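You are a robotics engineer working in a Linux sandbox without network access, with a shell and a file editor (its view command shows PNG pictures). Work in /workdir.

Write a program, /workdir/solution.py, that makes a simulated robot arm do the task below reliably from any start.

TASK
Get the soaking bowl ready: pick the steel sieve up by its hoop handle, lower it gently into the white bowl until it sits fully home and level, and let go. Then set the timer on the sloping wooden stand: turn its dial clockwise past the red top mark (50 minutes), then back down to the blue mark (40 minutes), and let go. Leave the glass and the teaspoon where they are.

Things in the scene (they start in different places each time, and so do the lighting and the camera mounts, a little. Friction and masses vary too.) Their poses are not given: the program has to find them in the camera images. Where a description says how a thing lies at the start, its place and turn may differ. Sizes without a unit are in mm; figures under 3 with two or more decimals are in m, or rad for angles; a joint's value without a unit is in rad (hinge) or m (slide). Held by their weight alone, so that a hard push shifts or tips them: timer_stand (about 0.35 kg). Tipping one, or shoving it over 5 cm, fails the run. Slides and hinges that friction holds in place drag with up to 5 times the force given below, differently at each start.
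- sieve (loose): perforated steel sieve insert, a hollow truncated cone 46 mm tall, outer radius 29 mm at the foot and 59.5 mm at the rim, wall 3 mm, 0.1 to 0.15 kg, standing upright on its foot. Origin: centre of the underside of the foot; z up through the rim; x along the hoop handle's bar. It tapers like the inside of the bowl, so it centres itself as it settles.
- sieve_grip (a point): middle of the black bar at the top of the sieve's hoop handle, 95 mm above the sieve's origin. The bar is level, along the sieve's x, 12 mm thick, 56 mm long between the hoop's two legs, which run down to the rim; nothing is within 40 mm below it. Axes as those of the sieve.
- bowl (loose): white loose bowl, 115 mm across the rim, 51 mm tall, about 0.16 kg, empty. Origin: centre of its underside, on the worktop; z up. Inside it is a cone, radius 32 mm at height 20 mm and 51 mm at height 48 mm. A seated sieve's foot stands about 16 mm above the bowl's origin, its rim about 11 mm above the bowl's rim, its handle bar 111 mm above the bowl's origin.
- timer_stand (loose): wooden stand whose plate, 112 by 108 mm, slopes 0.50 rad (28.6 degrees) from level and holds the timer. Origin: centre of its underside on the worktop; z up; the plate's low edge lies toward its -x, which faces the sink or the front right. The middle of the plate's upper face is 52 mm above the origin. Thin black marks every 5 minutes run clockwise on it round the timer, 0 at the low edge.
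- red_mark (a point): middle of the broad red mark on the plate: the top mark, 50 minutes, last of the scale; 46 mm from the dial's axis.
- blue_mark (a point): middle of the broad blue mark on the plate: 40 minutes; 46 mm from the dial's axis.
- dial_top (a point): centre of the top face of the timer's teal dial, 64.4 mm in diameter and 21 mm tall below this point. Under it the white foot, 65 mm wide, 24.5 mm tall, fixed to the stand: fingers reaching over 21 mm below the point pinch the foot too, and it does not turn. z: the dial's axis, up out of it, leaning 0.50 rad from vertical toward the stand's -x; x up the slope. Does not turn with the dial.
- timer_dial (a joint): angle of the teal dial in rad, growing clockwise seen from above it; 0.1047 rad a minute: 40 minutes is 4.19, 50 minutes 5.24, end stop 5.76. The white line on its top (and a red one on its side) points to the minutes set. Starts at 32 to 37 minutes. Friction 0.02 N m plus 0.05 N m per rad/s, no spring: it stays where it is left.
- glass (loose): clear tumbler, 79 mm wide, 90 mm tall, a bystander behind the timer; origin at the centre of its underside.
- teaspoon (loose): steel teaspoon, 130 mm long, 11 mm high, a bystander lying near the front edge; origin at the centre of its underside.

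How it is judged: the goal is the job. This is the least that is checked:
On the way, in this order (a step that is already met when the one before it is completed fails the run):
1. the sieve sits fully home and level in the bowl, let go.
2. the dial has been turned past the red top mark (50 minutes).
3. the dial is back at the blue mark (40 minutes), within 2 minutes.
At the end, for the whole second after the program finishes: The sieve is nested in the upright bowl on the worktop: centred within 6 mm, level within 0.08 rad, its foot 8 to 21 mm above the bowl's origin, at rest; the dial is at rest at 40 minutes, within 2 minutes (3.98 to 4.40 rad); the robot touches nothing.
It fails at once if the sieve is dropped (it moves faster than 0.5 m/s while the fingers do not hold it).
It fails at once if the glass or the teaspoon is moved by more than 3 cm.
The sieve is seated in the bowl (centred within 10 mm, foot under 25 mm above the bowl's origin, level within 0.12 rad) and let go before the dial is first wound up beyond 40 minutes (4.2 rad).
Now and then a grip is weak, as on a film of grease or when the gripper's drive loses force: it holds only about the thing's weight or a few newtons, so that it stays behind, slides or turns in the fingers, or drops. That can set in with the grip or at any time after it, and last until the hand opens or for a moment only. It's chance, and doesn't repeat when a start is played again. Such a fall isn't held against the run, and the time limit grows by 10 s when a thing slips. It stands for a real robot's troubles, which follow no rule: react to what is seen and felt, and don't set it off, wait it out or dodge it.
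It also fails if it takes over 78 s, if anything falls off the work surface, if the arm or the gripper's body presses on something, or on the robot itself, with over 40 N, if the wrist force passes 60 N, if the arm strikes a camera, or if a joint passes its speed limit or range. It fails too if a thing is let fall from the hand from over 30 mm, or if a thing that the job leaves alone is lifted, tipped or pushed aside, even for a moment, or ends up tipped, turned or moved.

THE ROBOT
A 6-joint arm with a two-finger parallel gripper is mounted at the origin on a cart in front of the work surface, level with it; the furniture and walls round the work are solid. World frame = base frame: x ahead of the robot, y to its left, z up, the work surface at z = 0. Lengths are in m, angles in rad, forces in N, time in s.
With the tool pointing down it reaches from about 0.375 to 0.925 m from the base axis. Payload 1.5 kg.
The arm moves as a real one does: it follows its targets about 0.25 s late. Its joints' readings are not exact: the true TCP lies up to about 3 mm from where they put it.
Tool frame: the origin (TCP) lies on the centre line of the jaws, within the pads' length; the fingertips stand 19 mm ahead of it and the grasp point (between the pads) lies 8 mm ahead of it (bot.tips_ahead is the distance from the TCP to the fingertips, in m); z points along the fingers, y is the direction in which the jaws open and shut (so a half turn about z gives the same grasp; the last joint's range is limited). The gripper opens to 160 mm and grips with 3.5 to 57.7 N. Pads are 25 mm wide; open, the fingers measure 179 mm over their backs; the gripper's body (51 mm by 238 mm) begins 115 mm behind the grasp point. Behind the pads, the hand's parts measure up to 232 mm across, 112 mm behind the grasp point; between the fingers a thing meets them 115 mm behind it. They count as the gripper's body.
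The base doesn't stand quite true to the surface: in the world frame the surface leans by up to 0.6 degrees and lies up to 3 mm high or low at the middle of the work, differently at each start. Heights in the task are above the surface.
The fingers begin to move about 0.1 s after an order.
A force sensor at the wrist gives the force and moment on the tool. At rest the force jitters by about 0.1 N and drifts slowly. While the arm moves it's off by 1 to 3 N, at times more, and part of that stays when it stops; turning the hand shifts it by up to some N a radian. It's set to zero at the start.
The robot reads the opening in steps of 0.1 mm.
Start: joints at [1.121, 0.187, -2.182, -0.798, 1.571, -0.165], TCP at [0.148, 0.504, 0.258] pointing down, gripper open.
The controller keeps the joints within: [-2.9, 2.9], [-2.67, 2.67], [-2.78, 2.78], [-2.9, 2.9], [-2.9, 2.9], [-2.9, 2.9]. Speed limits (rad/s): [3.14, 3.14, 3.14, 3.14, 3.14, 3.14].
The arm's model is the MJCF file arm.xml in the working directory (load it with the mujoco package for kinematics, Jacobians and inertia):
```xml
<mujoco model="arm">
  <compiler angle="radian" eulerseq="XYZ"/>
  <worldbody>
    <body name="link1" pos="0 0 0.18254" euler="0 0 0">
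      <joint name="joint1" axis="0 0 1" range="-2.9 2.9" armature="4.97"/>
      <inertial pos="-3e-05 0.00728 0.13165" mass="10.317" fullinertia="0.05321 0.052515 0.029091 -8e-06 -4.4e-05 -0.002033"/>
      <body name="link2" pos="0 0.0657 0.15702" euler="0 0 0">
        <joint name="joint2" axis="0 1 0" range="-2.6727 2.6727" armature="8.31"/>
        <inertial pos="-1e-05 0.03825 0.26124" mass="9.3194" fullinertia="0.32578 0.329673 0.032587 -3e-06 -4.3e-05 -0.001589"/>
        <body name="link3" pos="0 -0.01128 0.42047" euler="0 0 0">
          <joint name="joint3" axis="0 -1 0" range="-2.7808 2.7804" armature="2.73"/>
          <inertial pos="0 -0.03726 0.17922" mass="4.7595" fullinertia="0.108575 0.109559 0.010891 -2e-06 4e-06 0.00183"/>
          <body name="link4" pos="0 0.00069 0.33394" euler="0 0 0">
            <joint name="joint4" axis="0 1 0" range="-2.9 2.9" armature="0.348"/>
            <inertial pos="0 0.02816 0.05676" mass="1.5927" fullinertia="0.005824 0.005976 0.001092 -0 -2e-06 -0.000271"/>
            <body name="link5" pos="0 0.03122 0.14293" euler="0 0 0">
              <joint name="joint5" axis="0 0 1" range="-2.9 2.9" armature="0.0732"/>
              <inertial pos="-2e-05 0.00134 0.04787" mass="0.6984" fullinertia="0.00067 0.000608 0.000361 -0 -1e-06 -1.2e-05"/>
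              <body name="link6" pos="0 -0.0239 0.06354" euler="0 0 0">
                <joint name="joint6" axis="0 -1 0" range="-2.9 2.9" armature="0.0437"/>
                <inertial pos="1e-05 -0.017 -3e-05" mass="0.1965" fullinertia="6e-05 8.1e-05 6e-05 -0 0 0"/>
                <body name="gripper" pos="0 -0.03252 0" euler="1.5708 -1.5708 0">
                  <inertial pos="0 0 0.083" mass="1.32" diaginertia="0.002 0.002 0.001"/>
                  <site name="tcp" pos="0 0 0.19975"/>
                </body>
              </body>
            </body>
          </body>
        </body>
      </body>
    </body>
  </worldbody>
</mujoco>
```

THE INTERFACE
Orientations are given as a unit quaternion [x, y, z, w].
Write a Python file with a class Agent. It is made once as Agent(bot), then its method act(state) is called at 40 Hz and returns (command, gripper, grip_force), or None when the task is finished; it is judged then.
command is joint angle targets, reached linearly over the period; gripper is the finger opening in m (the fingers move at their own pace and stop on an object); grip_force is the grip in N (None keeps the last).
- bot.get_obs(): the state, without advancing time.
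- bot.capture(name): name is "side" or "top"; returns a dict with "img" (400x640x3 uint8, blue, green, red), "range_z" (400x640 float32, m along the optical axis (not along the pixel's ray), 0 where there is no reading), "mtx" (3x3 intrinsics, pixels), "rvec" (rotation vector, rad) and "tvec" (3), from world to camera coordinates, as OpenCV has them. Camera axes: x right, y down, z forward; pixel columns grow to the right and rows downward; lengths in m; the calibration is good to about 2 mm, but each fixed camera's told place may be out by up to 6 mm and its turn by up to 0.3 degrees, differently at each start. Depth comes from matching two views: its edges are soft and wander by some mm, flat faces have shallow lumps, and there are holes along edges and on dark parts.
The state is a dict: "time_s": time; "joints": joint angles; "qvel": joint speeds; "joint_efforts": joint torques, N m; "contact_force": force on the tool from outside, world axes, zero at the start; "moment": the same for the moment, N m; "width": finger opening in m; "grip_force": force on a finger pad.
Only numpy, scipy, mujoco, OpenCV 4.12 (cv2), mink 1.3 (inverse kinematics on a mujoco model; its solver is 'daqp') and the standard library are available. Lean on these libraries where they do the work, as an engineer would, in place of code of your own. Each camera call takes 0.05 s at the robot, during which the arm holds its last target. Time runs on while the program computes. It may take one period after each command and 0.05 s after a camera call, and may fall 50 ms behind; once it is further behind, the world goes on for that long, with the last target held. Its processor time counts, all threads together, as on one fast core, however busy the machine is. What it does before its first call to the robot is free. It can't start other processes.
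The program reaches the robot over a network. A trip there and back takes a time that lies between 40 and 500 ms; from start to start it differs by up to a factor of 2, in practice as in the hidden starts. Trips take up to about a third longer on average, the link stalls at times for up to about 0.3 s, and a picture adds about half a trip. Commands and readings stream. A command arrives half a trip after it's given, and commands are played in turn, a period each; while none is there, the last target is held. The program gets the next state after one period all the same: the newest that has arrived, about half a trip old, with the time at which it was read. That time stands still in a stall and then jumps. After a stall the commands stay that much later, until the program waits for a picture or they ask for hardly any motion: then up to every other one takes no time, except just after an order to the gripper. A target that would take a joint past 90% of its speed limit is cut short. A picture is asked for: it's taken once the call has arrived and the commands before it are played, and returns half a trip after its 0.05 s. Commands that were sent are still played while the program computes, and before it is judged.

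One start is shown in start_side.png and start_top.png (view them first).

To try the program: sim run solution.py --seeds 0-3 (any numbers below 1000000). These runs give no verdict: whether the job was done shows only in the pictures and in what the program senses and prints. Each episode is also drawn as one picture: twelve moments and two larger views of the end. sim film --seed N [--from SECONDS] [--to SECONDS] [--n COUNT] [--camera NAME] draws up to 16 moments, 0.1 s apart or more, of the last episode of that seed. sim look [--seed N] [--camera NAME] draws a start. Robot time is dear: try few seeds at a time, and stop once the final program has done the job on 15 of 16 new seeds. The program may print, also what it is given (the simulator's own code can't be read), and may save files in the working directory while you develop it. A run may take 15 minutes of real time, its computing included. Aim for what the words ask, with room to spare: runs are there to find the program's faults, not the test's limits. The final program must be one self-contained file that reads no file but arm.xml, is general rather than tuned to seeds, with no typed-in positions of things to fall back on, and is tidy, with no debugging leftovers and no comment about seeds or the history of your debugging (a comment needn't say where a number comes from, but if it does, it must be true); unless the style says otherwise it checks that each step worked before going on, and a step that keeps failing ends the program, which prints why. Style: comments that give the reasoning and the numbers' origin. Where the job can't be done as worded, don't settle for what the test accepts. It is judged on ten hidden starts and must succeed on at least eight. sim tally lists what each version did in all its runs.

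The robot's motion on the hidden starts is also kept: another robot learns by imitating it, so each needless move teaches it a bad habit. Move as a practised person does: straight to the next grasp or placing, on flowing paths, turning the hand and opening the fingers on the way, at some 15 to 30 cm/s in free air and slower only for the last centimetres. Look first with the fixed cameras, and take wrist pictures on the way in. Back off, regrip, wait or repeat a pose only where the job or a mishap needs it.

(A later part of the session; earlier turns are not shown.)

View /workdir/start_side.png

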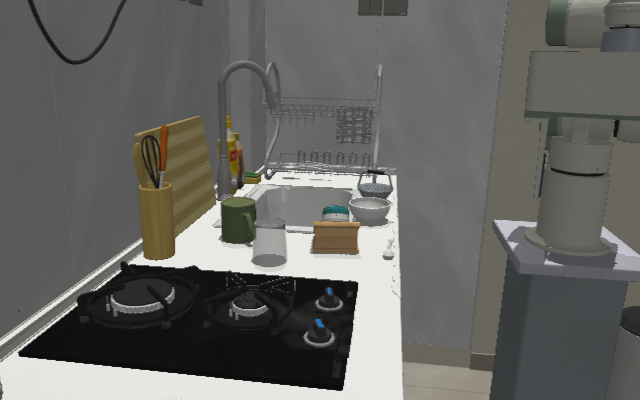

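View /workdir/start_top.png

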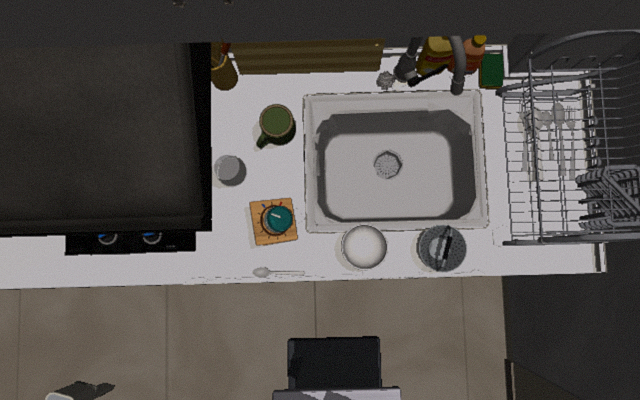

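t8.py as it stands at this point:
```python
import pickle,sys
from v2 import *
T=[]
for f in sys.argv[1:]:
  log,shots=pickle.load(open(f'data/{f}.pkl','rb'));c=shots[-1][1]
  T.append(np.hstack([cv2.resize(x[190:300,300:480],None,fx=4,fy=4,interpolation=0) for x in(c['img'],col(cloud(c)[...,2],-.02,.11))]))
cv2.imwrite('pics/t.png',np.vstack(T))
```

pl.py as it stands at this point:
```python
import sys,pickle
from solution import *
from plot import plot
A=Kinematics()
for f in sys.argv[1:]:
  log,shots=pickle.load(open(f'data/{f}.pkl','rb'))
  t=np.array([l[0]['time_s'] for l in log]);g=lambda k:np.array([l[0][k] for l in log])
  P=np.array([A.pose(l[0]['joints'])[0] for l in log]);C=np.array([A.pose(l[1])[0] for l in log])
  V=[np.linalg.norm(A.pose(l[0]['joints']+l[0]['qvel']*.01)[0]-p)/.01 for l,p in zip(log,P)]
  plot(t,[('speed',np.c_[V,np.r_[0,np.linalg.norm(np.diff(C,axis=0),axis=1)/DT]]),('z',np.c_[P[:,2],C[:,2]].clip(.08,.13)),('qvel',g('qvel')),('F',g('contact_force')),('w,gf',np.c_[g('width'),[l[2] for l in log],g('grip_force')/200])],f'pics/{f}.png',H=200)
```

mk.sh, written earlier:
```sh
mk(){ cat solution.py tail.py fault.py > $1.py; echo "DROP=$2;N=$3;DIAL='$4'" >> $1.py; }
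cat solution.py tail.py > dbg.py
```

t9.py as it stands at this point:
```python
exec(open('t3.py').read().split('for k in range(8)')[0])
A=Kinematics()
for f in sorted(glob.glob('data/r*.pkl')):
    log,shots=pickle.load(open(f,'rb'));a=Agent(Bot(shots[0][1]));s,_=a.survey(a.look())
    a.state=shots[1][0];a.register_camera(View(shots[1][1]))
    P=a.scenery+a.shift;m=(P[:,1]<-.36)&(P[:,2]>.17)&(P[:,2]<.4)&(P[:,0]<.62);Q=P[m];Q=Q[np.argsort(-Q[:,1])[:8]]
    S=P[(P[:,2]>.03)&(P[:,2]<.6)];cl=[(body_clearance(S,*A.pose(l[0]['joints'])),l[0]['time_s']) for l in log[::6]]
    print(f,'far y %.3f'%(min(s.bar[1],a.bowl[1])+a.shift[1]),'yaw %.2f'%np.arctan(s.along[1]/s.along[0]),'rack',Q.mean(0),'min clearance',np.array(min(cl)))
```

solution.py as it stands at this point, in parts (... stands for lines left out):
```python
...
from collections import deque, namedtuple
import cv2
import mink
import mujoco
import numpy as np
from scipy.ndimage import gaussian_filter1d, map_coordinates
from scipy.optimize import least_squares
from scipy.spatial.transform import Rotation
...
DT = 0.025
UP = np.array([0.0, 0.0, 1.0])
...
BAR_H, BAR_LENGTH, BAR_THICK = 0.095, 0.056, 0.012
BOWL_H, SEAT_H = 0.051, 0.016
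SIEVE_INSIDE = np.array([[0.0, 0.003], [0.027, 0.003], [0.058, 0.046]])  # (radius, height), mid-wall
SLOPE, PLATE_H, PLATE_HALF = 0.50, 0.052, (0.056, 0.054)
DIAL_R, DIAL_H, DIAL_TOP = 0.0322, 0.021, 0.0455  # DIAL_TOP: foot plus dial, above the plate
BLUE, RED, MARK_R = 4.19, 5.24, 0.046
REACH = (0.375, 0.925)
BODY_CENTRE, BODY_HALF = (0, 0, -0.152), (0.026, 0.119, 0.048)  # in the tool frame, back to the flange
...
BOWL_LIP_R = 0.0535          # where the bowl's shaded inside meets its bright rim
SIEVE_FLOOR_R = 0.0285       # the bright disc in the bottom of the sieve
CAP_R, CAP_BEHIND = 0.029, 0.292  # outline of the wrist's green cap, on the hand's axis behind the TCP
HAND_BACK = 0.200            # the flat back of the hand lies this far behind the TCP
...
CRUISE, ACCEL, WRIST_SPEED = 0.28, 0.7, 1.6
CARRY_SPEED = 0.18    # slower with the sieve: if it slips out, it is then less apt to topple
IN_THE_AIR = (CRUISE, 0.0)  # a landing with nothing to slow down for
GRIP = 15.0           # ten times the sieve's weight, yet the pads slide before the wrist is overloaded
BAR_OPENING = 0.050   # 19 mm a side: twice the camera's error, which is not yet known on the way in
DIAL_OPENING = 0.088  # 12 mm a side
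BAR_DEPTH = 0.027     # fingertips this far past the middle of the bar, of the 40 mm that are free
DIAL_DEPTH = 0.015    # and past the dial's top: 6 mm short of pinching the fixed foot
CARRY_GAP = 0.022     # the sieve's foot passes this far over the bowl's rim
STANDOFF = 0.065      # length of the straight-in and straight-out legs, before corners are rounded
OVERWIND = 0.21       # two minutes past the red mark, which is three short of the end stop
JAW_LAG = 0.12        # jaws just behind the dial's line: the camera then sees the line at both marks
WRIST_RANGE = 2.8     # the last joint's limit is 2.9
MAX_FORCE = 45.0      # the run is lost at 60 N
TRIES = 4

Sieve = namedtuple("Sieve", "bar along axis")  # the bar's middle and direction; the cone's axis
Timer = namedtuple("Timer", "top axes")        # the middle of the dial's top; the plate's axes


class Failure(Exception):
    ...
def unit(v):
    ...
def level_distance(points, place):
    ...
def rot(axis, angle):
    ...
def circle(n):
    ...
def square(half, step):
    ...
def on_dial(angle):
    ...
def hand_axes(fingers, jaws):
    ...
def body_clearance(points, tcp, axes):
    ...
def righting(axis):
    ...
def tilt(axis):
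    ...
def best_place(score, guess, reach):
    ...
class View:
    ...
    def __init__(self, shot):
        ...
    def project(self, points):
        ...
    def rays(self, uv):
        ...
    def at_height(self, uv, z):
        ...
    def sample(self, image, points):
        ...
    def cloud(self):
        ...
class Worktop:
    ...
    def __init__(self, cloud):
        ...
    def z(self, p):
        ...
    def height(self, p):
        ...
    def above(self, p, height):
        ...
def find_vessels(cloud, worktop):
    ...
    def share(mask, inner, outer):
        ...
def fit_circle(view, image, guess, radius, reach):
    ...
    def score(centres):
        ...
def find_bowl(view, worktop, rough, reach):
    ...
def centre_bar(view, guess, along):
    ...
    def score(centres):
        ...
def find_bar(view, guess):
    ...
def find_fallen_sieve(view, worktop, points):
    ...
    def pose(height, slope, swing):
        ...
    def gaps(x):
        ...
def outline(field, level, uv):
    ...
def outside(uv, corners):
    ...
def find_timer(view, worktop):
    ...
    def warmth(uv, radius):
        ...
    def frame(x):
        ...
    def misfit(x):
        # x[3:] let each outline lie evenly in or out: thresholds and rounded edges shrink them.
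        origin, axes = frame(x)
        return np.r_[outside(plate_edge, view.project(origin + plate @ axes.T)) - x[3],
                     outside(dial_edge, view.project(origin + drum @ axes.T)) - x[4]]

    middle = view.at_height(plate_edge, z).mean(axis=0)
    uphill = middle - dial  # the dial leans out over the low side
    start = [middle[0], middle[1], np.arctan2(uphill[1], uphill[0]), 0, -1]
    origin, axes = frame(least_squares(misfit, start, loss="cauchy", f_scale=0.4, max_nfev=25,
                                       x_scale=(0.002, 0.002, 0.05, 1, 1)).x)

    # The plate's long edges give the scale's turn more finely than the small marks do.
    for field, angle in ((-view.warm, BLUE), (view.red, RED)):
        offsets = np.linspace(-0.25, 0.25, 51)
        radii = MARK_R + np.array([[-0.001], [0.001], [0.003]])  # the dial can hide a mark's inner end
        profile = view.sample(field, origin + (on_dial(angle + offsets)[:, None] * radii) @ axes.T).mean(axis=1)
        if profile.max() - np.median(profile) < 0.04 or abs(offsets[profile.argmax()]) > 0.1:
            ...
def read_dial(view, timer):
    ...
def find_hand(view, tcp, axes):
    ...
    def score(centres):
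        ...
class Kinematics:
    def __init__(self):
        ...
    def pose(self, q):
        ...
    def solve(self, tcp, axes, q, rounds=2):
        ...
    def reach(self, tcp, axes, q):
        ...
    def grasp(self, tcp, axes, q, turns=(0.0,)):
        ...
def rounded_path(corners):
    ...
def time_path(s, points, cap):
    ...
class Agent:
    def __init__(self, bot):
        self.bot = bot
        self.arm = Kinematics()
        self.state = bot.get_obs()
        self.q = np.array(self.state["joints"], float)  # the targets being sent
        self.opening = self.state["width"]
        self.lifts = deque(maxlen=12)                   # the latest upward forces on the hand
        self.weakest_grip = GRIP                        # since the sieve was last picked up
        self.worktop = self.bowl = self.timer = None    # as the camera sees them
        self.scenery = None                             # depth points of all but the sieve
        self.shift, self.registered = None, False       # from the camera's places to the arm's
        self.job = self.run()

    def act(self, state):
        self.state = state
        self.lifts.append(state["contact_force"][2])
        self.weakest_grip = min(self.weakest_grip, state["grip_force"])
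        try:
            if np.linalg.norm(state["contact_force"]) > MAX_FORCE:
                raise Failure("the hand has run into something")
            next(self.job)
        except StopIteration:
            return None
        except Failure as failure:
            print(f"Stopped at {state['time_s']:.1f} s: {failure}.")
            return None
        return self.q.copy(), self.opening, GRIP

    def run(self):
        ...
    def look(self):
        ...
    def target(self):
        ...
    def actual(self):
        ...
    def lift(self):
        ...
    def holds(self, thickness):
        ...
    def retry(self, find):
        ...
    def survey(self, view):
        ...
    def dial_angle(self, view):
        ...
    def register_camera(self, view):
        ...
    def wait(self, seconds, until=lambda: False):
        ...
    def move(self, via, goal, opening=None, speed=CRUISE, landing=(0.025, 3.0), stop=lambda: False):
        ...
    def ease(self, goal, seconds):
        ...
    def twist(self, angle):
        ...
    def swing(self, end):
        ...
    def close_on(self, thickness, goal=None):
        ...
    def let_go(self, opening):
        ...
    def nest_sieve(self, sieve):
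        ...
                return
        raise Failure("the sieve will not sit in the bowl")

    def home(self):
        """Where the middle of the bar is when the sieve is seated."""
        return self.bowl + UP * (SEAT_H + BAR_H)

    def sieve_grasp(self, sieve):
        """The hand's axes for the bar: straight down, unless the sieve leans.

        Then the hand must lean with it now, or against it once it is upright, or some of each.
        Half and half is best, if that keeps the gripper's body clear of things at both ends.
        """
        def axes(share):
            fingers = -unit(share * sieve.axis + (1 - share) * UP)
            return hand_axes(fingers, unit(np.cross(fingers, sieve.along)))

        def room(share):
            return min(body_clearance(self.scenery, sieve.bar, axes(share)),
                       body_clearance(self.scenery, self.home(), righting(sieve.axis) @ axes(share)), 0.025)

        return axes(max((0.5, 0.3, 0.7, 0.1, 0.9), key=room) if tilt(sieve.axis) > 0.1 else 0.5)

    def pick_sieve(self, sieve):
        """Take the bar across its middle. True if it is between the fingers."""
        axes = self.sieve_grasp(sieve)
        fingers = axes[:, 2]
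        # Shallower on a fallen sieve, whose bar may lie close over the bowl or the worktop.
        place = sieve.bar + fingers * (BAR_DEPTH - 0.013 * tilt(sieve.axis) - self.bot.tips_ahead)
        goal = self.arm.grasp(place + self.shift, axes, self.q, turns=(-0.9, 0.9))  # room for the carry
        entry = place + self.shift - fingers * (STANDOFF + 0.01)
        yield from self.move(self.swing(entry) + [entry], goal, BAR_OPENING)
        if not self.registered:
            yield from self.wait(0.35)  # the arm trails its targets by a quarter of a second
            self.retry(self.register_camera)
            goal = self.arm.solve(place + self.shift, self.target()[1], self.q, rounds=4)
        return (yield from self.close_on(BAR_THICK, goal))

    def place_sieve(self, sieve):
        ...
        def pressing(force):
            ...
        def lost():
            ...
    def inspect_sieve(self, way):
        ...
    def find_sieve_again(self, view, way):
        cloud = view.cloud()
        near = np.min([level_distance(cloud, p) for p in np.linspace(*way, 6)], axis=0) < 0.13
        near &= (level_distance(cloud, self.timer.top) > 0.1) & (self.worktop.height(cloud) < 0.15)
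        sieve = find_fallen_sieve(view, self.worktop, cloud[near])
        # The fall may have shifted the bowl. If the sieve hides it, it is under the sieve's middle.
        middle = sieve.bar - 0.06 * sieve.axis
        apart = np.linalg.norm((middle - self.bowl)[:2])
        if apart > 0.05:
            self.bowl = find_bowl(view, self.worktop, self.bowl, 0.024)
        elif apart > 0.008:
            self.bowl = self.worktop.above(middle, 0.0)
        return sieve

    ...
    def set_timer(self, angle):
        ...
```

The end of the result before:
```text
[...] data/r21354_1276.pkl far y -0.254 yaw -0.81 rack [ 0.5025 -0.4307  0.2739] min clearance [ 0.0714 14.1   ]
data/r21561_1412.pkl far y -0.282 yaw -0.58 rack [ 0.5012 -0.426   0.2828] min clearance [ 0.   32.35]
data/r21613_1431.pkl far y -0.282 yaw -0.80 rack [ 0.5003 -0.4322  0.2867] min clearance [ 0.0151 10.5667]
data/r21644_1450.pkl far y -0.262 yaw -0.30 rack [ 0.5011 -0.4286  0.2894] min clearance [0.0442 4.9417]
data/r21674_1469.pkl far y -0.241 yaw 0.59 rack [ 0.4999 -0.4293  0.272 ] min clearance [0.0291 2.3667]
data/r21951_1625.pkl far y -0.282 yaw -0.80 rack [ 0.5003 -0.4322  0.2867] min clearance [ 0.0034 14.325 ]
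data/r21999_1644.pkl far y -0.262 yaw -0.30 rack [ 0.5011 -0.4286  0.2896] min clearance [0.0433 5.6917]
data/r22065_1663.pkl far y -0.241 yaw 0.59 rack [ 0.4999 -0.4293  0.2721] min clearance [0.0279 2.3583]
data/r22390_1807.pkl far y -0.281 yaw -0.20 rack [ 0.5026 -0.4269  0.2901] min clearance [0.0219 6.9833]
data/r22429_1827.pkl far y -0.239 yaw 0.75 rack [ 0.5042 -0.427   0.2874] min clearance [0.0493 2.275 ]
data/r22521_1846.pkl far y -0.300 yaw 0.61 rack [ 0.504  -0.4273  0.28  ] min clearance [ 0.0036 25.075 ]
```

```bash
cd /workdir; python - <<'E'
exec(open('rep.py').read())
cut("    def sieve_grasp","    def pick_sieve",'''    def sieve_grasp(self, sieve):
        """The hand's axes for the bar: straight down where the gripper's long body has room.

        The bar is round, so the hand may roll about it to keep off a neighbour such as the dish rack.
        If the sieve leans, the hand takes a share of that lean now and the rest, the other way,
        as it stands the sieve upright; half and half is best.
        """
        def axes(share, roll):
            fingers = rot(sieve.along, roll) @ -unit(share * sieve.axis + (1 - share) * UP)
            return hand_axes(fingers, unit(np.cross(fingers, sieve.along)))

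        near = self.scenery[(level_distance(self.scenery, sieve.bar) < 0.25)
                            | (level_distance(self.scenery, self.bowl) < 0.25)]
        near = near[self.worktop.height(near) > 0.02]
        right = righting(sieve.axis)
        best, best_room = None, -1.0
        for share in (0.5, 0.3, 0.7, 0.1):
            for roll in (0.0, 0.08, -0.08, 0.16, -0.16):
                hand = axes(share, roll)
                room = min(body_clearance(near, sieve.bar, hand), body_clearance(near, self.home(), right @ hand))
                if room > 0.018:  # twice the camera's error
                    return hand
                if room > best_room:
                    best, best_room = hand, room
        return best

''')
rep('''        # The fall may have shifted the bowl.''','''        if tilt(sieve.axis) < 0.1 and self.worktop.height(sieve.bar) < BAR_H + SEAT_H / 2:  # on its foot
            sieve = Sieve(self.worktop.above(sieve.bar, BAR_H), unit(sieve.along * (1, 1, 0)), UP)
        # The fall may have shifted the bowl.''')
rep('''            if np.linalg.norm(state["contact_force"]) > MAX_FORCE:
                raise Failure("the hand has run into something")
''','''            if self.strained > 0.5:
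                raise Failure("the hand is stuck against something")
''')
rep('''        self.weakest_grip = min(self.weakest_grip, state["grip_force"])
''','''        self.weakest_grip = min(self.weakest_grip, state["grip_force"])
        self.strained = self.strained + DT if np.linalg.norm(state["contact_force"]) > MAX_FORCE else 0.0
''')
rep('''        self.worktop = self.bowl =''','''        self.strained = 0.0                             # for how long the force has been too high
        self.worktop = self.bowl =''')
rep("MAX_FORCE = 45.0      # the run is lost at 60 N","MAX_FORCE = 40.0      # more than any step needs for long; the run is lost at 60 N")
save()
E
cat > t9.py <<'E'
exec(open('t3.py').read().split('for k in range(8)')[0])
A=Kinematics()
for f in sorted(glob.glob('data/r*.pkl')):
    log,shots=pickle.load(open(f,'rb'));a=Agent(Bot(shots[0][1]));s,_=a.survey(a.look())
    t=time.process_time();h=a.sieve_grasp(s);t=time.process_time()-t
    h0=a.sieve_grasp(Sieve(s.bar,np.array([1.,0,0]),UP))
    a.state=shots[1][0];a.register_camera(View(shots[1][1]))
    P=a.scenery+a.shift;S=P[(P[:,2]>.03)&(P[:,2]<.6)];cl=[(body_clearance(S,*A.pose(l[0]['joints'])),i) for i,l in list(enumerate(log))[:750:6]]
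    c,i=min(cl);p,R=A.pose(log[i][0]['joints']);d=np.linalg.norm((np.abs((S-p)@R-BODY_CENTRE)-BODY_HALF).clip(0),axis=1)
    print(f,h[:,2],h0[:,2],round(t,3),'min %.3f t %.1f'%(c,log[i][0]['time_s']),S[d.argmin()],(d<c+.01).sum())
E
python t9.py
```

```text
data/r21340_1274.pkl [ 0.  0. -1.] [ 0.  0. -1.] 0.031 min 0.034 t 2.5 [0.5249 0.2137 0.4453] 5
data/r21341_1275.pkl [ 0.  0. -1.] [ 0.  0. -1.] 0.029 min 0.027 t 9.2 [ 0.5046 -0.4257  0.283 ] 5
data/r21346_1278.pkl [ 0.  0. -1.] [ 0.  0. -1.] 0.03 min 0.041 t 3.0 [0.5416 0.2121 0.4153] 2
data/r21354_1276.pkl [ 0.  0. -1.] [ 0.  0. -1.] 0.03 min 0.071 t 14.1 [0.7088 0.2404 0.2498] 1
data/r21561_1412.pkl [ 0.  0. -1.] [ 0.  0. -1.] 0.032 min 0.024 t 9.9 [0.5279 0.2505 0.3997] 12
data/r21613_1431.pkl [ 0.  0. -1.] [ 0.  0. -1.] 0.031 min 0.015 t 10.6 [0.5333 0.2182 0.4038] 2
data/r21644_1450.pkl [ 0.  0. -1.] [ 0.  0. -1.] 0.018 min 0.044 t 4.9 [ 0.5003 -0.4268  0.2832] 13
data/r21674_1469.pkl [ 0.  0. -1.] [ 0.  0. -1.] 0.031 min 0.029 t 2.4 [0.5171 0.2471 0.4155] 3
data/r21951_1625.pkl [ 0.  0. -1.] [ 0.  0. -1.] 0.022 min 0.003 t 14.3 [ 0.5045 -0.4397  0.2484] 4
data/r21999_1644.pkl [ 0.  0. -1.] [ 0.  0. -1.] 0.031 min 0.043 t 5.7 [ 0.5003 -0.4268  0.2833] 13
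data/r22065_1663.pkl [ 0.  0. -1.] [ 0.  0. -1.] 0.031 min 0.028 t 2.4 [0.5171 0.2471 0.4155] 3
data/r22390_1807.pkl [ 0.  0. -1.] [ 0.  0. -1.] 0.03 min 0.022 t 7.0 [ 0.5032 -0.4246  0.2959] 24
data/r22429_1827.pkl [ 0.  0. -1.] [ 0.  0. -1.] 0.03 min 0.049 t 2.3 [0.5372 0.2802 0.4221] 10
data/r22521_1846.pkl [ 0.  0. -1.] [ 0.     -0.0799 -0.9968] 0.029 min 0.007 t 16.5 [0.6066 0.2398 0.2539] 8
```

```bash
cd /workdir; python - <<'E'
exec(open('rep.py').read())
rep('''                room = min(body_clearance(near, sieve.bar, hand), body_clearance(near, self.home(), right @ hand))
''','''                poses = ((sieve.bar - STANDOFF * hand[:, 2], hand), (sieve.bar, hand), (self.home(), right @ hand))
                room = min(body_clearance(near, *pose) for pose in poses)
''')
save()
E
cat > sweep.py <<'E'
import solution as S
from solution import *
rng=np.random.default_rng(0)
class Bot:
    tips_ahead=.019
    def get_obs(s): return dict(joints=np.array([1.121,.187,-2.19,-.792,1.571,-.165]),width=.16)
def box(P,p,R,c,h): return np.linalg.norm((np.abs((P-p)@R-c)-h).clip(0),axis=1).min()
res=[]
for n in range(60):
    a=Agent(Bot());a.shift=np.zeros(3);a.registered=True
    ys=[rng.uniform(-.09,0),rng.uniform(-.3,-.23)];rng.shuffle(ys)
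    yaw=rng.uniform(-.85,.85);al=np.array([np.cos(yaw),np.sin(yaw),0])
    sv=Sieve(np.array([rng.uniform(.485,.51),ys[0],.095]),al,UP);a.bowl=np.array([rng.uniform(.485,.51),ys[1],0])
    ax=rot(UP,rng.uniform(.75,1.6))@rot([0,1,0],-.5);o=np.array([rng.uniform(.55,.66),rng.uniform(.14,.23),.052]);a.timer=Timer(o+ax[:,2]*DIAL_TOP,ax)
    a.sieve_grasp=lambda s:hand_axes(-UP,np.cross(-UP,al))
    ang=rng.uniform(3.35,3.88);seq=[5.45,4.19];S.read_dial=lambda v,t:seq.pop(0);a.look=lambda:None
    hoop=np.vstack([np.linspace(-.028,.028,9)[:,None]*al+UP*.095]+[np.linspace(s*.04*al+UP*.095,s*.058*al+UP*.046,8) for s in(-1,1)]+[circle(24)*.058+UP*.046])
    dial=np.vstack([o+(circle(36)*r+UP*h)@ax.T for r,h in((.0322,.0455),(.0322,.03),(.02,.0455))]);plate=o+square(.056,.008).reshape(-1,3)@ax.T
    ph=['pick']
    def job():
        yield from a.pick_sieve(sv);ph[0]='carry';yield from a.place_sieve(sv);yield from a.let_go(.05);ph[0]='timer';yield from a.set_timer(ang)
    q=a.q.copy();w=.16;hist=[q]*4;m=dict(f_hoop=1,b_hoop=1,f_dial=1,f_plate=1,foot=1);Q=[];t=0
    a.state=dict(joints=q,width=w,grip_force=0);a.lifts.extend([0]*12)
    for _ in job():
        t+=DT;hist.append(a.q.copy());q=q+(hist[-4]-q)*DT/.17;p,R=a.arm.pose(q);Q.append(a.q.copy())
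        stop=.0115 if ph[0]!='timer' else (.0644 if np.linalg.norm(p-a.timer.top)<.02 else 0)
        w=max(w+np.clip(a.opening-w,-.005,.005),stop)
        a.state=dict(joints=q,width=w,grip_force=15*(w==stop));a.lifts.append(5*(ph[0]=='carry' and np.linalg.norm(p-a.home()+UP*.008)<.001))
        F=lambda P:min(box(P,p,R,(0,s*(w/2+.005),-.045),(.0125,.005,.064)) for s in(-1,1))
        if ph[0]!='carry':
            H=hoop+(sv.bar*(1,1,0) if ph[0]=='pick' else a.bowl+UP*.016)
            if w>.049: m['f_hoop']=min(m['f_hoop'],F(H)-.006)
            m['b_hoop']=min(m['b_hoop'],body_clearance(H,p,R)-.006)
            if w>.087 or ph[0]=='pick': m['f_dial']=min(m['f_dial'],F(dial))
            m['f_plate']=min(m['f_plate'],F(plate))
        else:
            f=p+UP*(.008-.095);rim=a.bowl+circle(36)*.055+UP*.051
            r=level_distance(rim,f);z=rim[:,2]-f[2];d=np.hypot(np.maximum(r-(.029+z.clip(0,.046)*.663),0),np.minimum(z,0)).min()
            if p[2]>.125:m['foot']=min(m['foot'],d)
    Q=np.array(Q);res.append([*m.values(),t,abs(Q[:,5]).max(),abs(np.diff(Q,axis=0)).max()/DT,abs(np.diff(Q,2,axis=0)).max()/DT**2])
np.set_printoptions(precision=4,suppress=True,linewidth=150);print(list(m),'t q6 vel acc');print(np.min(res,0));print(np.max(res,0))
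E
python sweep.py
```

```text
['f_hoop', 'b_hoop', 'f_dial', 'f_plate', 'foot'] t q6 vel acc
[ 0.0134  0.0214  0.0104  0.0305  0.0152 16.      1.7691  1.2854  2.2809]
[ 0.0161  0.0899  0.0117  0.0305  0.0154 17.975   2.743   1.8122  6.4441]
```

```bash
cd /workdir; . ./mk.sh; mk f2 0.125 8 x; mk f3 0.055 8 x; mk f4 0.075 8 fwd
sim run f2.py --seeds 11;  sim run f3.py --seeds 12; sim run f4.py --seeds 13
```

```text
seed 11: ran (12.94 s, 0.28 s of it while the program computed)
  peaks (forces smoothed over 0.04 s; joint_speed as a share of its limit): {'wrist_N': 1.91, 'joint_speed': 0.19}
  printed:
    6.50 picked; shift [ 6.8    -1.1     0.9584] bar [ 0.482  -0.2366  0.0907] bowl [ 0.4812 -0.0505 -0.0052] w 0.010735 q6 0.05
    7.47 INJECT sieve
    8.12 placed False off [  0.9391 -76.536   56.1777] F 0.0
    The sieve may not be home; looking.
    Stopped at 10.3 s: cannot make out the sieve's handle bar.
    r22707_1953
seed 11 drawn, picture: /workdir/pics/film_25_11.png
1 run
seed 12: ran (14.32 s, 0.17 s of it while the program computed)
  peaks (forces smoothed over 0.04 s; joint_speed as a share of its limit): {'wrist_N': 40.06, 'joint_speed': 0.22}
  printed:
    5.41 picked; shift [ 1.9    -5.6     2.0331] bar [ 0.4903 -0.0088  0.0914] bowl [ 0.491  -0.2871 -0.0027] w 0.010735 q6 0.48
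    7.60 INJECT sieve
    8.34 placed False off [ 3.2288  3.8257 44.5142] F 15.0
    The sieve may not be home; looking.
    Stopped at 11.4 s: the sieve is nowhere to be seen on the worktop.
    r22749_1976
seed 12 drawn, picture: /workdir/pics/film_26_12.png
1 run
seed 13: ran (42.76 s, 0.55 s of it while the program computed)
  peaks (forces smoothed over 0.04 s; joint_speed as a share of its limit): {'wrist_N': 15.53, 'joint_speed': 0.5}
  printed:
    5.29 picked; shift [-1.5    -4.1    -4.1286] bar [ 0.5052 -0.019   0.0969] bowl [ 0.4918 -0.2322  0.0015] w 0.010735 q6 0.67
    6.78 INJECT sieve
    7.59 placed False off [ 1.4658 25.0326 50.787 ] F 0.2
    The sieve may not be home; looking.
    10.72 inspect Sieve(bar=array([ 0.4926, -0.0388,  0.0774]), along=array([-0.4789,  0.4296, -0.7656]), axis=array([-0.0961,  0.8412,  0.5321])) tilt 1.010 foot-bowl [ 20.0159 129.2071  25.3953]
    13.78 picked; shift [-1.5    -4.1    -4.1286] bar [ 0.4926 -0.0388  0.0774] bowl [ 0.4817 -0.2479  0.0014] w 0.011639 q6 0.94
    17.65 placed False off [ 1.5074 -2.7976 16.4133] F 7.5
    The sieve may not be home; looking.
    21.83 inspect Sieve(bar=array([ 0.4821, -0.2504,  0.1138]), along=array([-0.5344,  0.845 ,  0.0228]), axis=array([ 0.0069, -0.0226,  0.9997])) tilt 0.024 foot-bowl [-0.2933 -0.383  17.4103]
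    21.83 timer start 3.594
    28.06 INJECT dial
    30.26 dial 4.537 q6 -0.08 handres [1.1    1.1    2.9004]
    The dial slipped short of the red mark; taking a new grip.
    34.42 dial 5.621 q6 -0.08 handres [1.9    1.9    3.4449]
    38.30 dial 4.262 q6 -1.55 handres [1.1    0.8    2.2597]
    38.30 DONE
    41.21 AUDIT tilt 0.025 foot-bowl [-0.7074 -0.7947 14.7956] stand moved [3.5204 4.3263 0.0259] turn 0.080 dial 4.302
    r22857_1995
seed 13 drawn, picture: /workdir/pics/film_27_13.png
1 run
```

```bash
cd /workdir; python t8.py r22707_1953 r22749_1976; python - <<'E'
import pickle
from solution import *
A=Kinematics()
log,_=pickle.load(open('/workdir/data/r22749_1976.pkl','rb'))
for st,q,w in log[::2]:
    if 8<st['time_s']<10: print(round(st['time_s'],2),round(st['width'],4),round(st['grip_force'],1),st['contact_force'].round(1),w,A.pose(st['joints'])[0].round(3),A.pose(q)[0].round(3))
E
```

View /workdir/pics/t.png

View /workdir/pics/film_26_12.png

```text
8.05 0.0134 0.0 [-0.8 -0.4 -0.7] 0.0 [ 0.493 -0.265  0.155] [ 0.493 -0.293  0.13 ]
8.09 0.0138 0.1 [-0.5 -0.2 -0.6] 0.0 [ 0.493 -0.269  0.153] [ 0.493 -0.293  0.128]
8.14 0.0139 0.0 [-0.   0.2 -0.5] 0.0 [ 0.493 -0.273  0.151] [ 0.493 -0.293  0.125]
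8.19 0.0116 0.7 [0.9 1.7 1.2] 0.0 [ 0.493 -0.276  0.149] [ 0.493 -0.293  0.123]
8.24 0.007 14.4 [-0.2  1.4  6.8] 0.0 [ 0.493 -0.28   0.148] [ 0.493 -0.293  0.129]
8.3 0.0069 15.6 [-0.7 -0.7 12.6] 0.0 [ 0.495 -0.286  0.147] [ 0.493 -0.293  0.161]
8.34 0.007 16.8 [-1.4 -0.7 17.4] 0.0 [ 0.496 -0.289  0.147] [ 0.493 -0.293  0.168]
8.4 0.0072 18.1 [-2.2 -1.9 24.1] 0.0 [ 0.497 -0.293  0.146] [ 0.493 -0.293  0.168]
8.45 0.0076 18.9 [-3.  -1.9 29.6] 0.0 [ 0.498 -0.297  0.145] [ 0.493 -0.293  0.169]
8.5 0.008 19.1 [-3.8 -3.  34.8] 0.0 [ 0.499 -0.3    0.145] [ 0.493 -0.293  0.171]
8.55 0.0088 17.6 [-4.9 -4.  37.6] 0.0 [ 0.5   -0.302  0.144] [ 0.493 -0.293  0.174]
8.6 0.0096 16.9 [-6.1 -6.5 40.6] 0.0 [ 0.499 -0.304  0.142] [ 0.493 -0.293  0.178]
8.64 0.0098 16.3 [-4.9 -7.1 32.6] 0.0 [ 0.498 -0.304  0.142] [ 0.493 -0.293  0.182]
8.66 0.0097 16.0 [-4.  -6.9 25.9] 0.0 [ 0.497 -0.303  0.142] [ 0.493 -0.292  0.187]
8.75 0.009 14.0 [ 1.5  3.8 -3.9] 0.0 [ 0.493 -0.293  0.145] [ 0.493 -0.291  0.191]
8.79 0.0087 14.0 [ 0.1  2.4 -3.3] 0.0 [ 0.492 -0.292  0.148] [ 0.493 -0.287  0.194]
8.85 0.0089 14.4 [ 0.4  0.3 -1.1] 0.0 [ 0.492 -0.293  0.155] [ 0.494 -0.281  0.197]
8.89 0.0092 14.5 [ 0.8  0.6 -0.8] 0.0 [ 0.493 -0.293  0.159] [ 0.494 -0.274  0.198]
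8.93 0.0093 14.5 [ 0.9  1.2 -1.5] 0.0 [ 0.493 -0.293  0.162] [ 0.495 -0.264  0.198]
8.97 0.0092 14.4 [ 0.6  0.5 -1.9] 0.0 [ 0.492 -0.293  0.166] [ 0.495 -0.253  0.198]
9.03 0.0088 14.1 [ 1.1  0.7 -1.8] 0.0 [ 0.492 -0.293  0.17 ] [ 0.496 -0.24   0.197]
9.1 0.0088 14.1 [ 1.   0.5 -1.7] 0.0 [ 0.492 -0.293  0.176] [ 0.497 -0.227  0.196]
9.15 0.0089 14.3 [ 0.7 -0.2 -2.6] 0.0 [ 0.492 -0.292  0.18 ] [ 0.498 -0.213  0.195]
9.18 0.009 14.4 [ 0.5 -0.4 -1.6] 0.0 [ 0.493 -0.292  0.182] [ 0.498 -0.199  0.194]
9.24 0.009 14.4 [ 0.1  0.  -1.7] 0.0 [ 0.493 -0.289  0.187] [ 0.499 -0.185  0.193]
9.3 0.0089 14.3 [ 1.  -0.1 -1.6] 0.0 [ 0.494 -0.284  0.192] [ 0.5   -0.171  0.192]
9.35 0.0089 14.2 [ 0.5 -0.4 -1. ] 0.0 [ 0.495 -0.279  0.194] [ 0.501 -0.157  0.191]
9.4 0.0088 14.1 [ 0.5 -0.3 -1. ] 0.0 [ 0.495 -0.271  0.195] [ 0.501 -0.143  0.191]
9.45 0.0088 14.2 [ 0.6 -0.2 -1.5] 0.0 [ 0.495 -0.262  0.195] [ 0.5   -0.129  0.19 ]
9.5 0.0089 14.3 [ 0.8  1.2 -1. ] 0.0 [ 0.496 -0.251  0.195] [ 0.499 -0.115  0.19 ]
9.55 0.009 14.4 [ 0.9 -0.2 -1.6] 0.0 [ 0.496 -0.24   0.194] [ 0.497 -0.101  0.189]
9.6 0.009 14.4 [ 1.2  0.7 -1.2] 0.0 [ 0.497 -0.228  0.194] [ 0.495 -0.087  0.189]
9.65 0.009 14.4 [ 0.7  1.5 -1.4] 0.0 [ 0.498 -0.215  0.194] [ 0.493 -0.074  0.189]
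9.7 0.0089 14.3 [ 1.5 -0.1 -2.1] 0.0 [ 0.499 -0.202  0.193] [ 0.49  -0.06   0.189]
9.73 0.0089 14.2 [ 1.4  0.2 -1.5] 0.0 [ 0.499 -0.193  0.193] [ 0.487 -0.046  0.189]
9.78 0.0089 14.2 [ 1.8  0.9 -2.6] 0.0 [ 0.5   -0.182  0.192] [ 0.484 -0.033  0.189]
9.82 0.0089 14.3 [ 1.   1.1 -1.9] 0.0 [ 0.5   -0.169  0.192] [ 0.48  -0.019  0.189]
9.88 0.0089 14.3 [ 0.2  0.3 -1.4] 0.0 [ 0.5   -0.153  0.191] [ 0.477 -0.006  0.19 ]
9.93 0.009 14.3 [ 0.4  0.8 -1.4] 0.0 [ 0.5   -0.139  0.191] [0.473 0.008 0.19 ]
9.99 0.0089 14.3 [ 0.9  0.6 -1.1] 0.0 [ 0.499 -0.123  0.19 ] [0.468 0.021 0.19 ]
```

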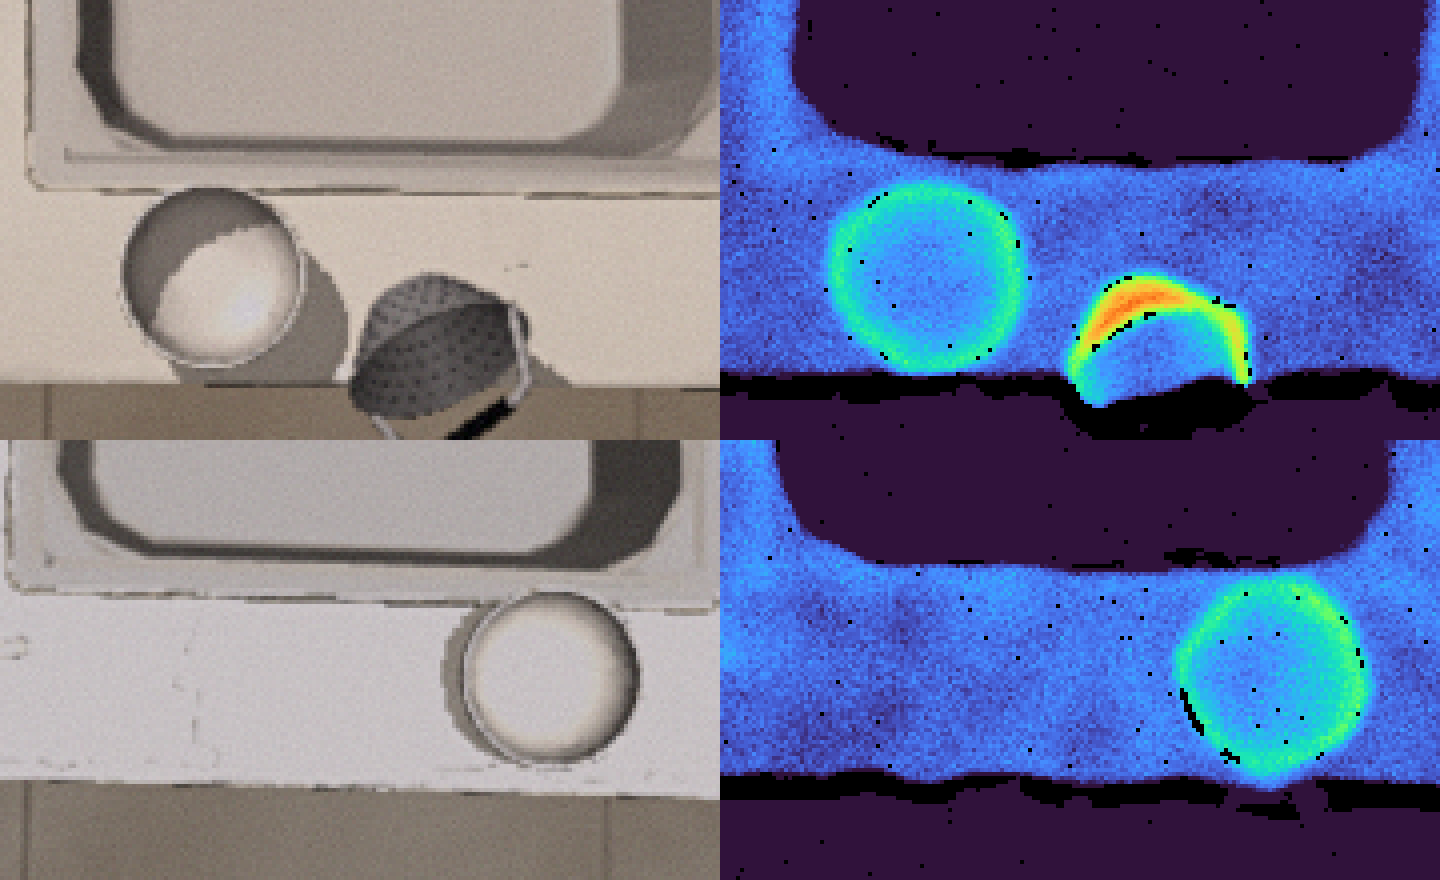

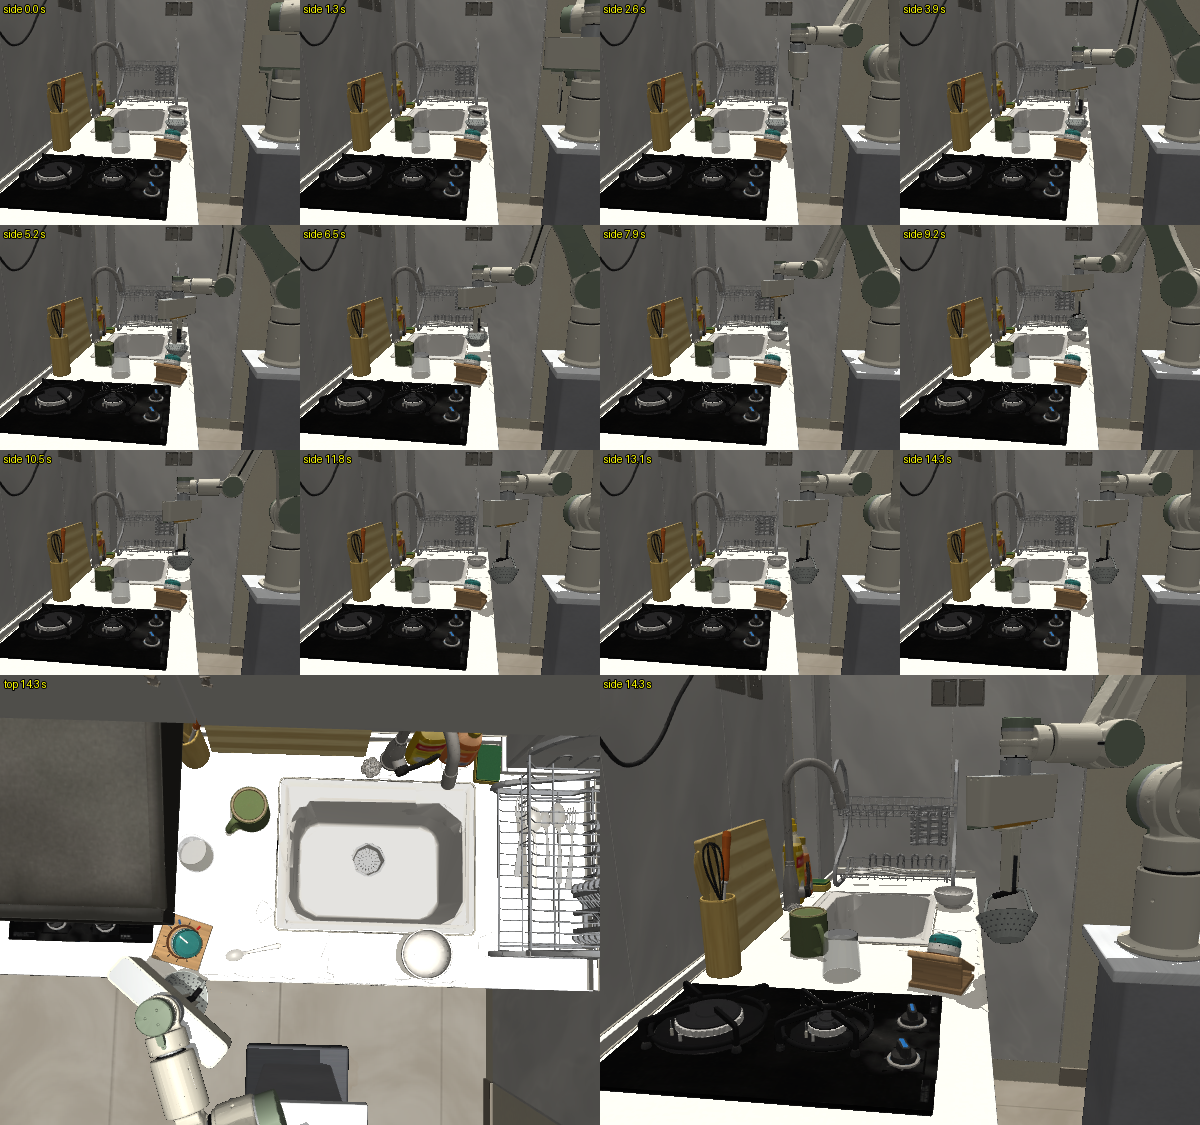

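```bash
cd /workdir; python pl.py r22857_1995; cat > t10.py <<'E'
exec(open('t3.py').read().split('for k in range(8)')[0])
T=[]
for f in sorted(glob.glob('data/r*.pkl')):
    log,shots=pickle.load(open(f,'rb'));a=Agent(Bot(shots[0][1]));s,_=a.survey(a.look())
    if len(shots)<5 or log[-1][0]['time_s']<21.5:continue
    out=[]
    for st,c in shots[-3:]:
        V=View(c)
        try: t=find_timer(V,a.worktop);out.append(np.r_[(t.top-a.timer.top)[:2]*1000,t.axes[:,1]@a.timer.axes[:,0],read_dial(V,t) or 0,read_dial(V,a.timer) or 0].round(3))
        except Failure as e: out.append(str(e)[:20])
    print(f,*out)
log,shots=pickle.load(open('data/r22857_1995.pkl','rb'));a=Agent(Bot(shots[0][1]));s,_=a.survey(a.look())
for st,c in [shots[0]]+shots[-4:]:
    V=View(c);pts=a.timer.top+square(.075,.0004)[::-1]@a.timer.axes.T
    im=np.stack([V.sample(c['img'][...,i].astype(float),pts) for i in range(3)],-1).astype(np.uint8);cv2.circle(im,(187,187),80,(255,0,255));T.append(im)
cv2.imwrite('pics/t.png',np.vstack([np.hstack(T)[:,:1800],cv2.imread('pics/r22857_1995.png')]))
E
python t10.py
```

View /workdir/pics/t.png

```text
data/r21340_1274.pkl the timer's marks ar [ 0.357 -0.378  0.01   4.239  4.263] [ 0.504 -0.491  0.01   4.244  4.27 ]
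data/r21341_1275.pkl the timer's marks ar the timer's marks ar [-0.4    1.721 -0.012  4.25   4.236]
data/r21346_1278.pkl the timer's marks ar [ 0.106  0.03  -0.008  4.249  4.238] [ 0.262 -0.124 -0.008  4.246  4.237]
data/r21354_1276.pkl the timer's marks ar [ 0.6    1.47  -0.005  4.251  4.246] [ 0.949  1.274 -0.008  4.25   4.24 ]
data/r21561_1412.pkl the timer's marks ar [-1.372 -1.818  0.048  4.186  4.255] [-1.354 -1.901  0.049  4.187  4.256]
data/r22390_1807.pkl the timer's marks ar the timer's marks ar [ 0.872  0.301 -0.02   4.235  4.212]
data/r22521_1846.pkl cannot find the time the timer's marks ar [-0.139  1.641 -0.005  4.215  4.201]
Traceback (most recent call last):
  File "/workdir/t10.py", line 4, in <module>
    log,shots=pickle.load(open(f,'rb'));a=Agent(Bot(shots[0][1]));s,_=a.survey(a.look())
                                                                      ~~~~~~~~^^^^^^^^^^
  File "/workdir/solution.py", line 572, in survey
    self.timer = find_timer(view, self.worktop)
                 ~~~~~~~~~~^^^^^^^^^^^^^^^^^^^^
  File "/workdir/solution.py", line 376, in find_timer
    raise Failure("the timer's marks are not where its plate's outline puts them")
solution.Failure: the timer's marks are not where its plate's outline puts them
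```

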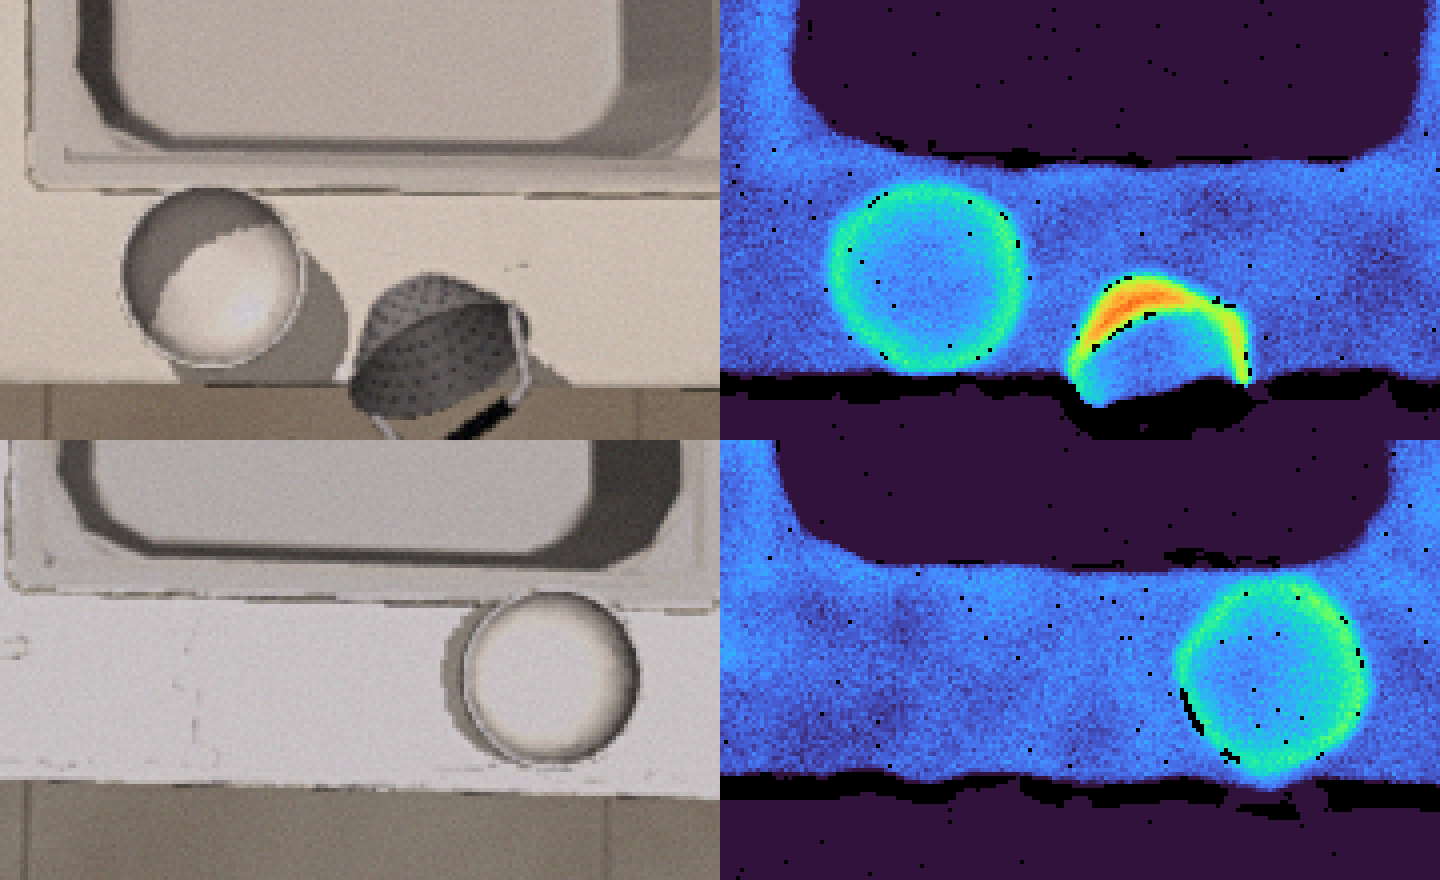

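```bash
cd /workdir; wc -l solution.py; cat > t11.py <<'E'
src=open('solution.py').read().replace("        if profile.max() - np.median(profile) < 0.04 or","        print('   %.3f %+.2f'%(profile.max() - np.median(profile),offsets[profile.argmax()]),end='')\n        if 0 and profile.max() - np.median(profile) < 0.04 and")
exec(src)
exec(open('t3.py').read().split('for k in range(8)')[0].replace('from solution import *',''))
T=[]
for f in sorted(glob.glob('data/r*.pkl'))[6:]:
    log,shots=pickle.load(open(f,'rb'));a=Agent(Bot(shots[0][1]));s,ang=a.survey(a.look());print(' ',f,a.timer.top,ang)
    c=shots[0][1];V=View(c);pts=a.timer.top-a.timer.axes[:,2]*DIAL_TOP+square(.07,.0004)[::-1]@a.timer.axes.T
    im=np.stack([V.sample(c['img'][...,i].astype(float),pts) for i in range(3)],-1).astype(np.uint8);cv2.circle(im,(175,175),115,(255,0,255));T.append(im)
cv2.imwrite('pics/t.png',np.vstack([np.hstack(T[-8:-4]),np.hstack(T[-4:])]))
E
python t11.py
```

View /workdir/pics/t.png

```text
840 solution.py
   0.342 +0.04   0.224 +0.02  data/r21644_1450.pkl [0.5605 0.1405 0.0937] 3.8428539859864683
   0.584 +0.03   0.425 +0.00  data/r21674_1469.pkl [0.5986 0.1392 0.0951] 3.5777060549261295
   0.437 +0.03   0.339 +0.02  data/r21951_1625.pkl [0.569  0.1957 0.0822] 3.854541786809944
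   0.342 +0.04   0.224 +0.02  data/r21999_1644.pkl [0.5605 0.1405 0.0937] 3.8428539859864683
   0.584 +0.03   0.425 +0.00  data/r22065_1663.pkl [0.5986 0.1392 0.0951] 3.5777060549261295
   0.403 +0.00   0.433 +0.01  data/r22390_1807.pkl [0.5996 0.1962 0.0906] 3.4898853663679397
   0.446 +0.00   0.374 +0.01  data/r22429_1827.pkl [0.619  0.1586 0.0872] 3.771076580574081
   0.431 +0.00   0.222 +0.02  data/r22521_1846.pkl [0.5777 0.2265 0.0974] 3.7504182362049274
   0.028 -0.13   0.339 +0.02  data/r22707_1953.pkl [0.5929 0.2486 0.0861] 3.53628412404087
   0.496 +0.03   0.403 +0.02  data/r22749_1976.pkl [0.5032 0.2536 0.0877] 3.5247252895936994
   0.386 +0.02   0.230 +0.03  data/r22857_1995.pkl [0.5697 0.2256 0.0945] 3.5936283854650997
```

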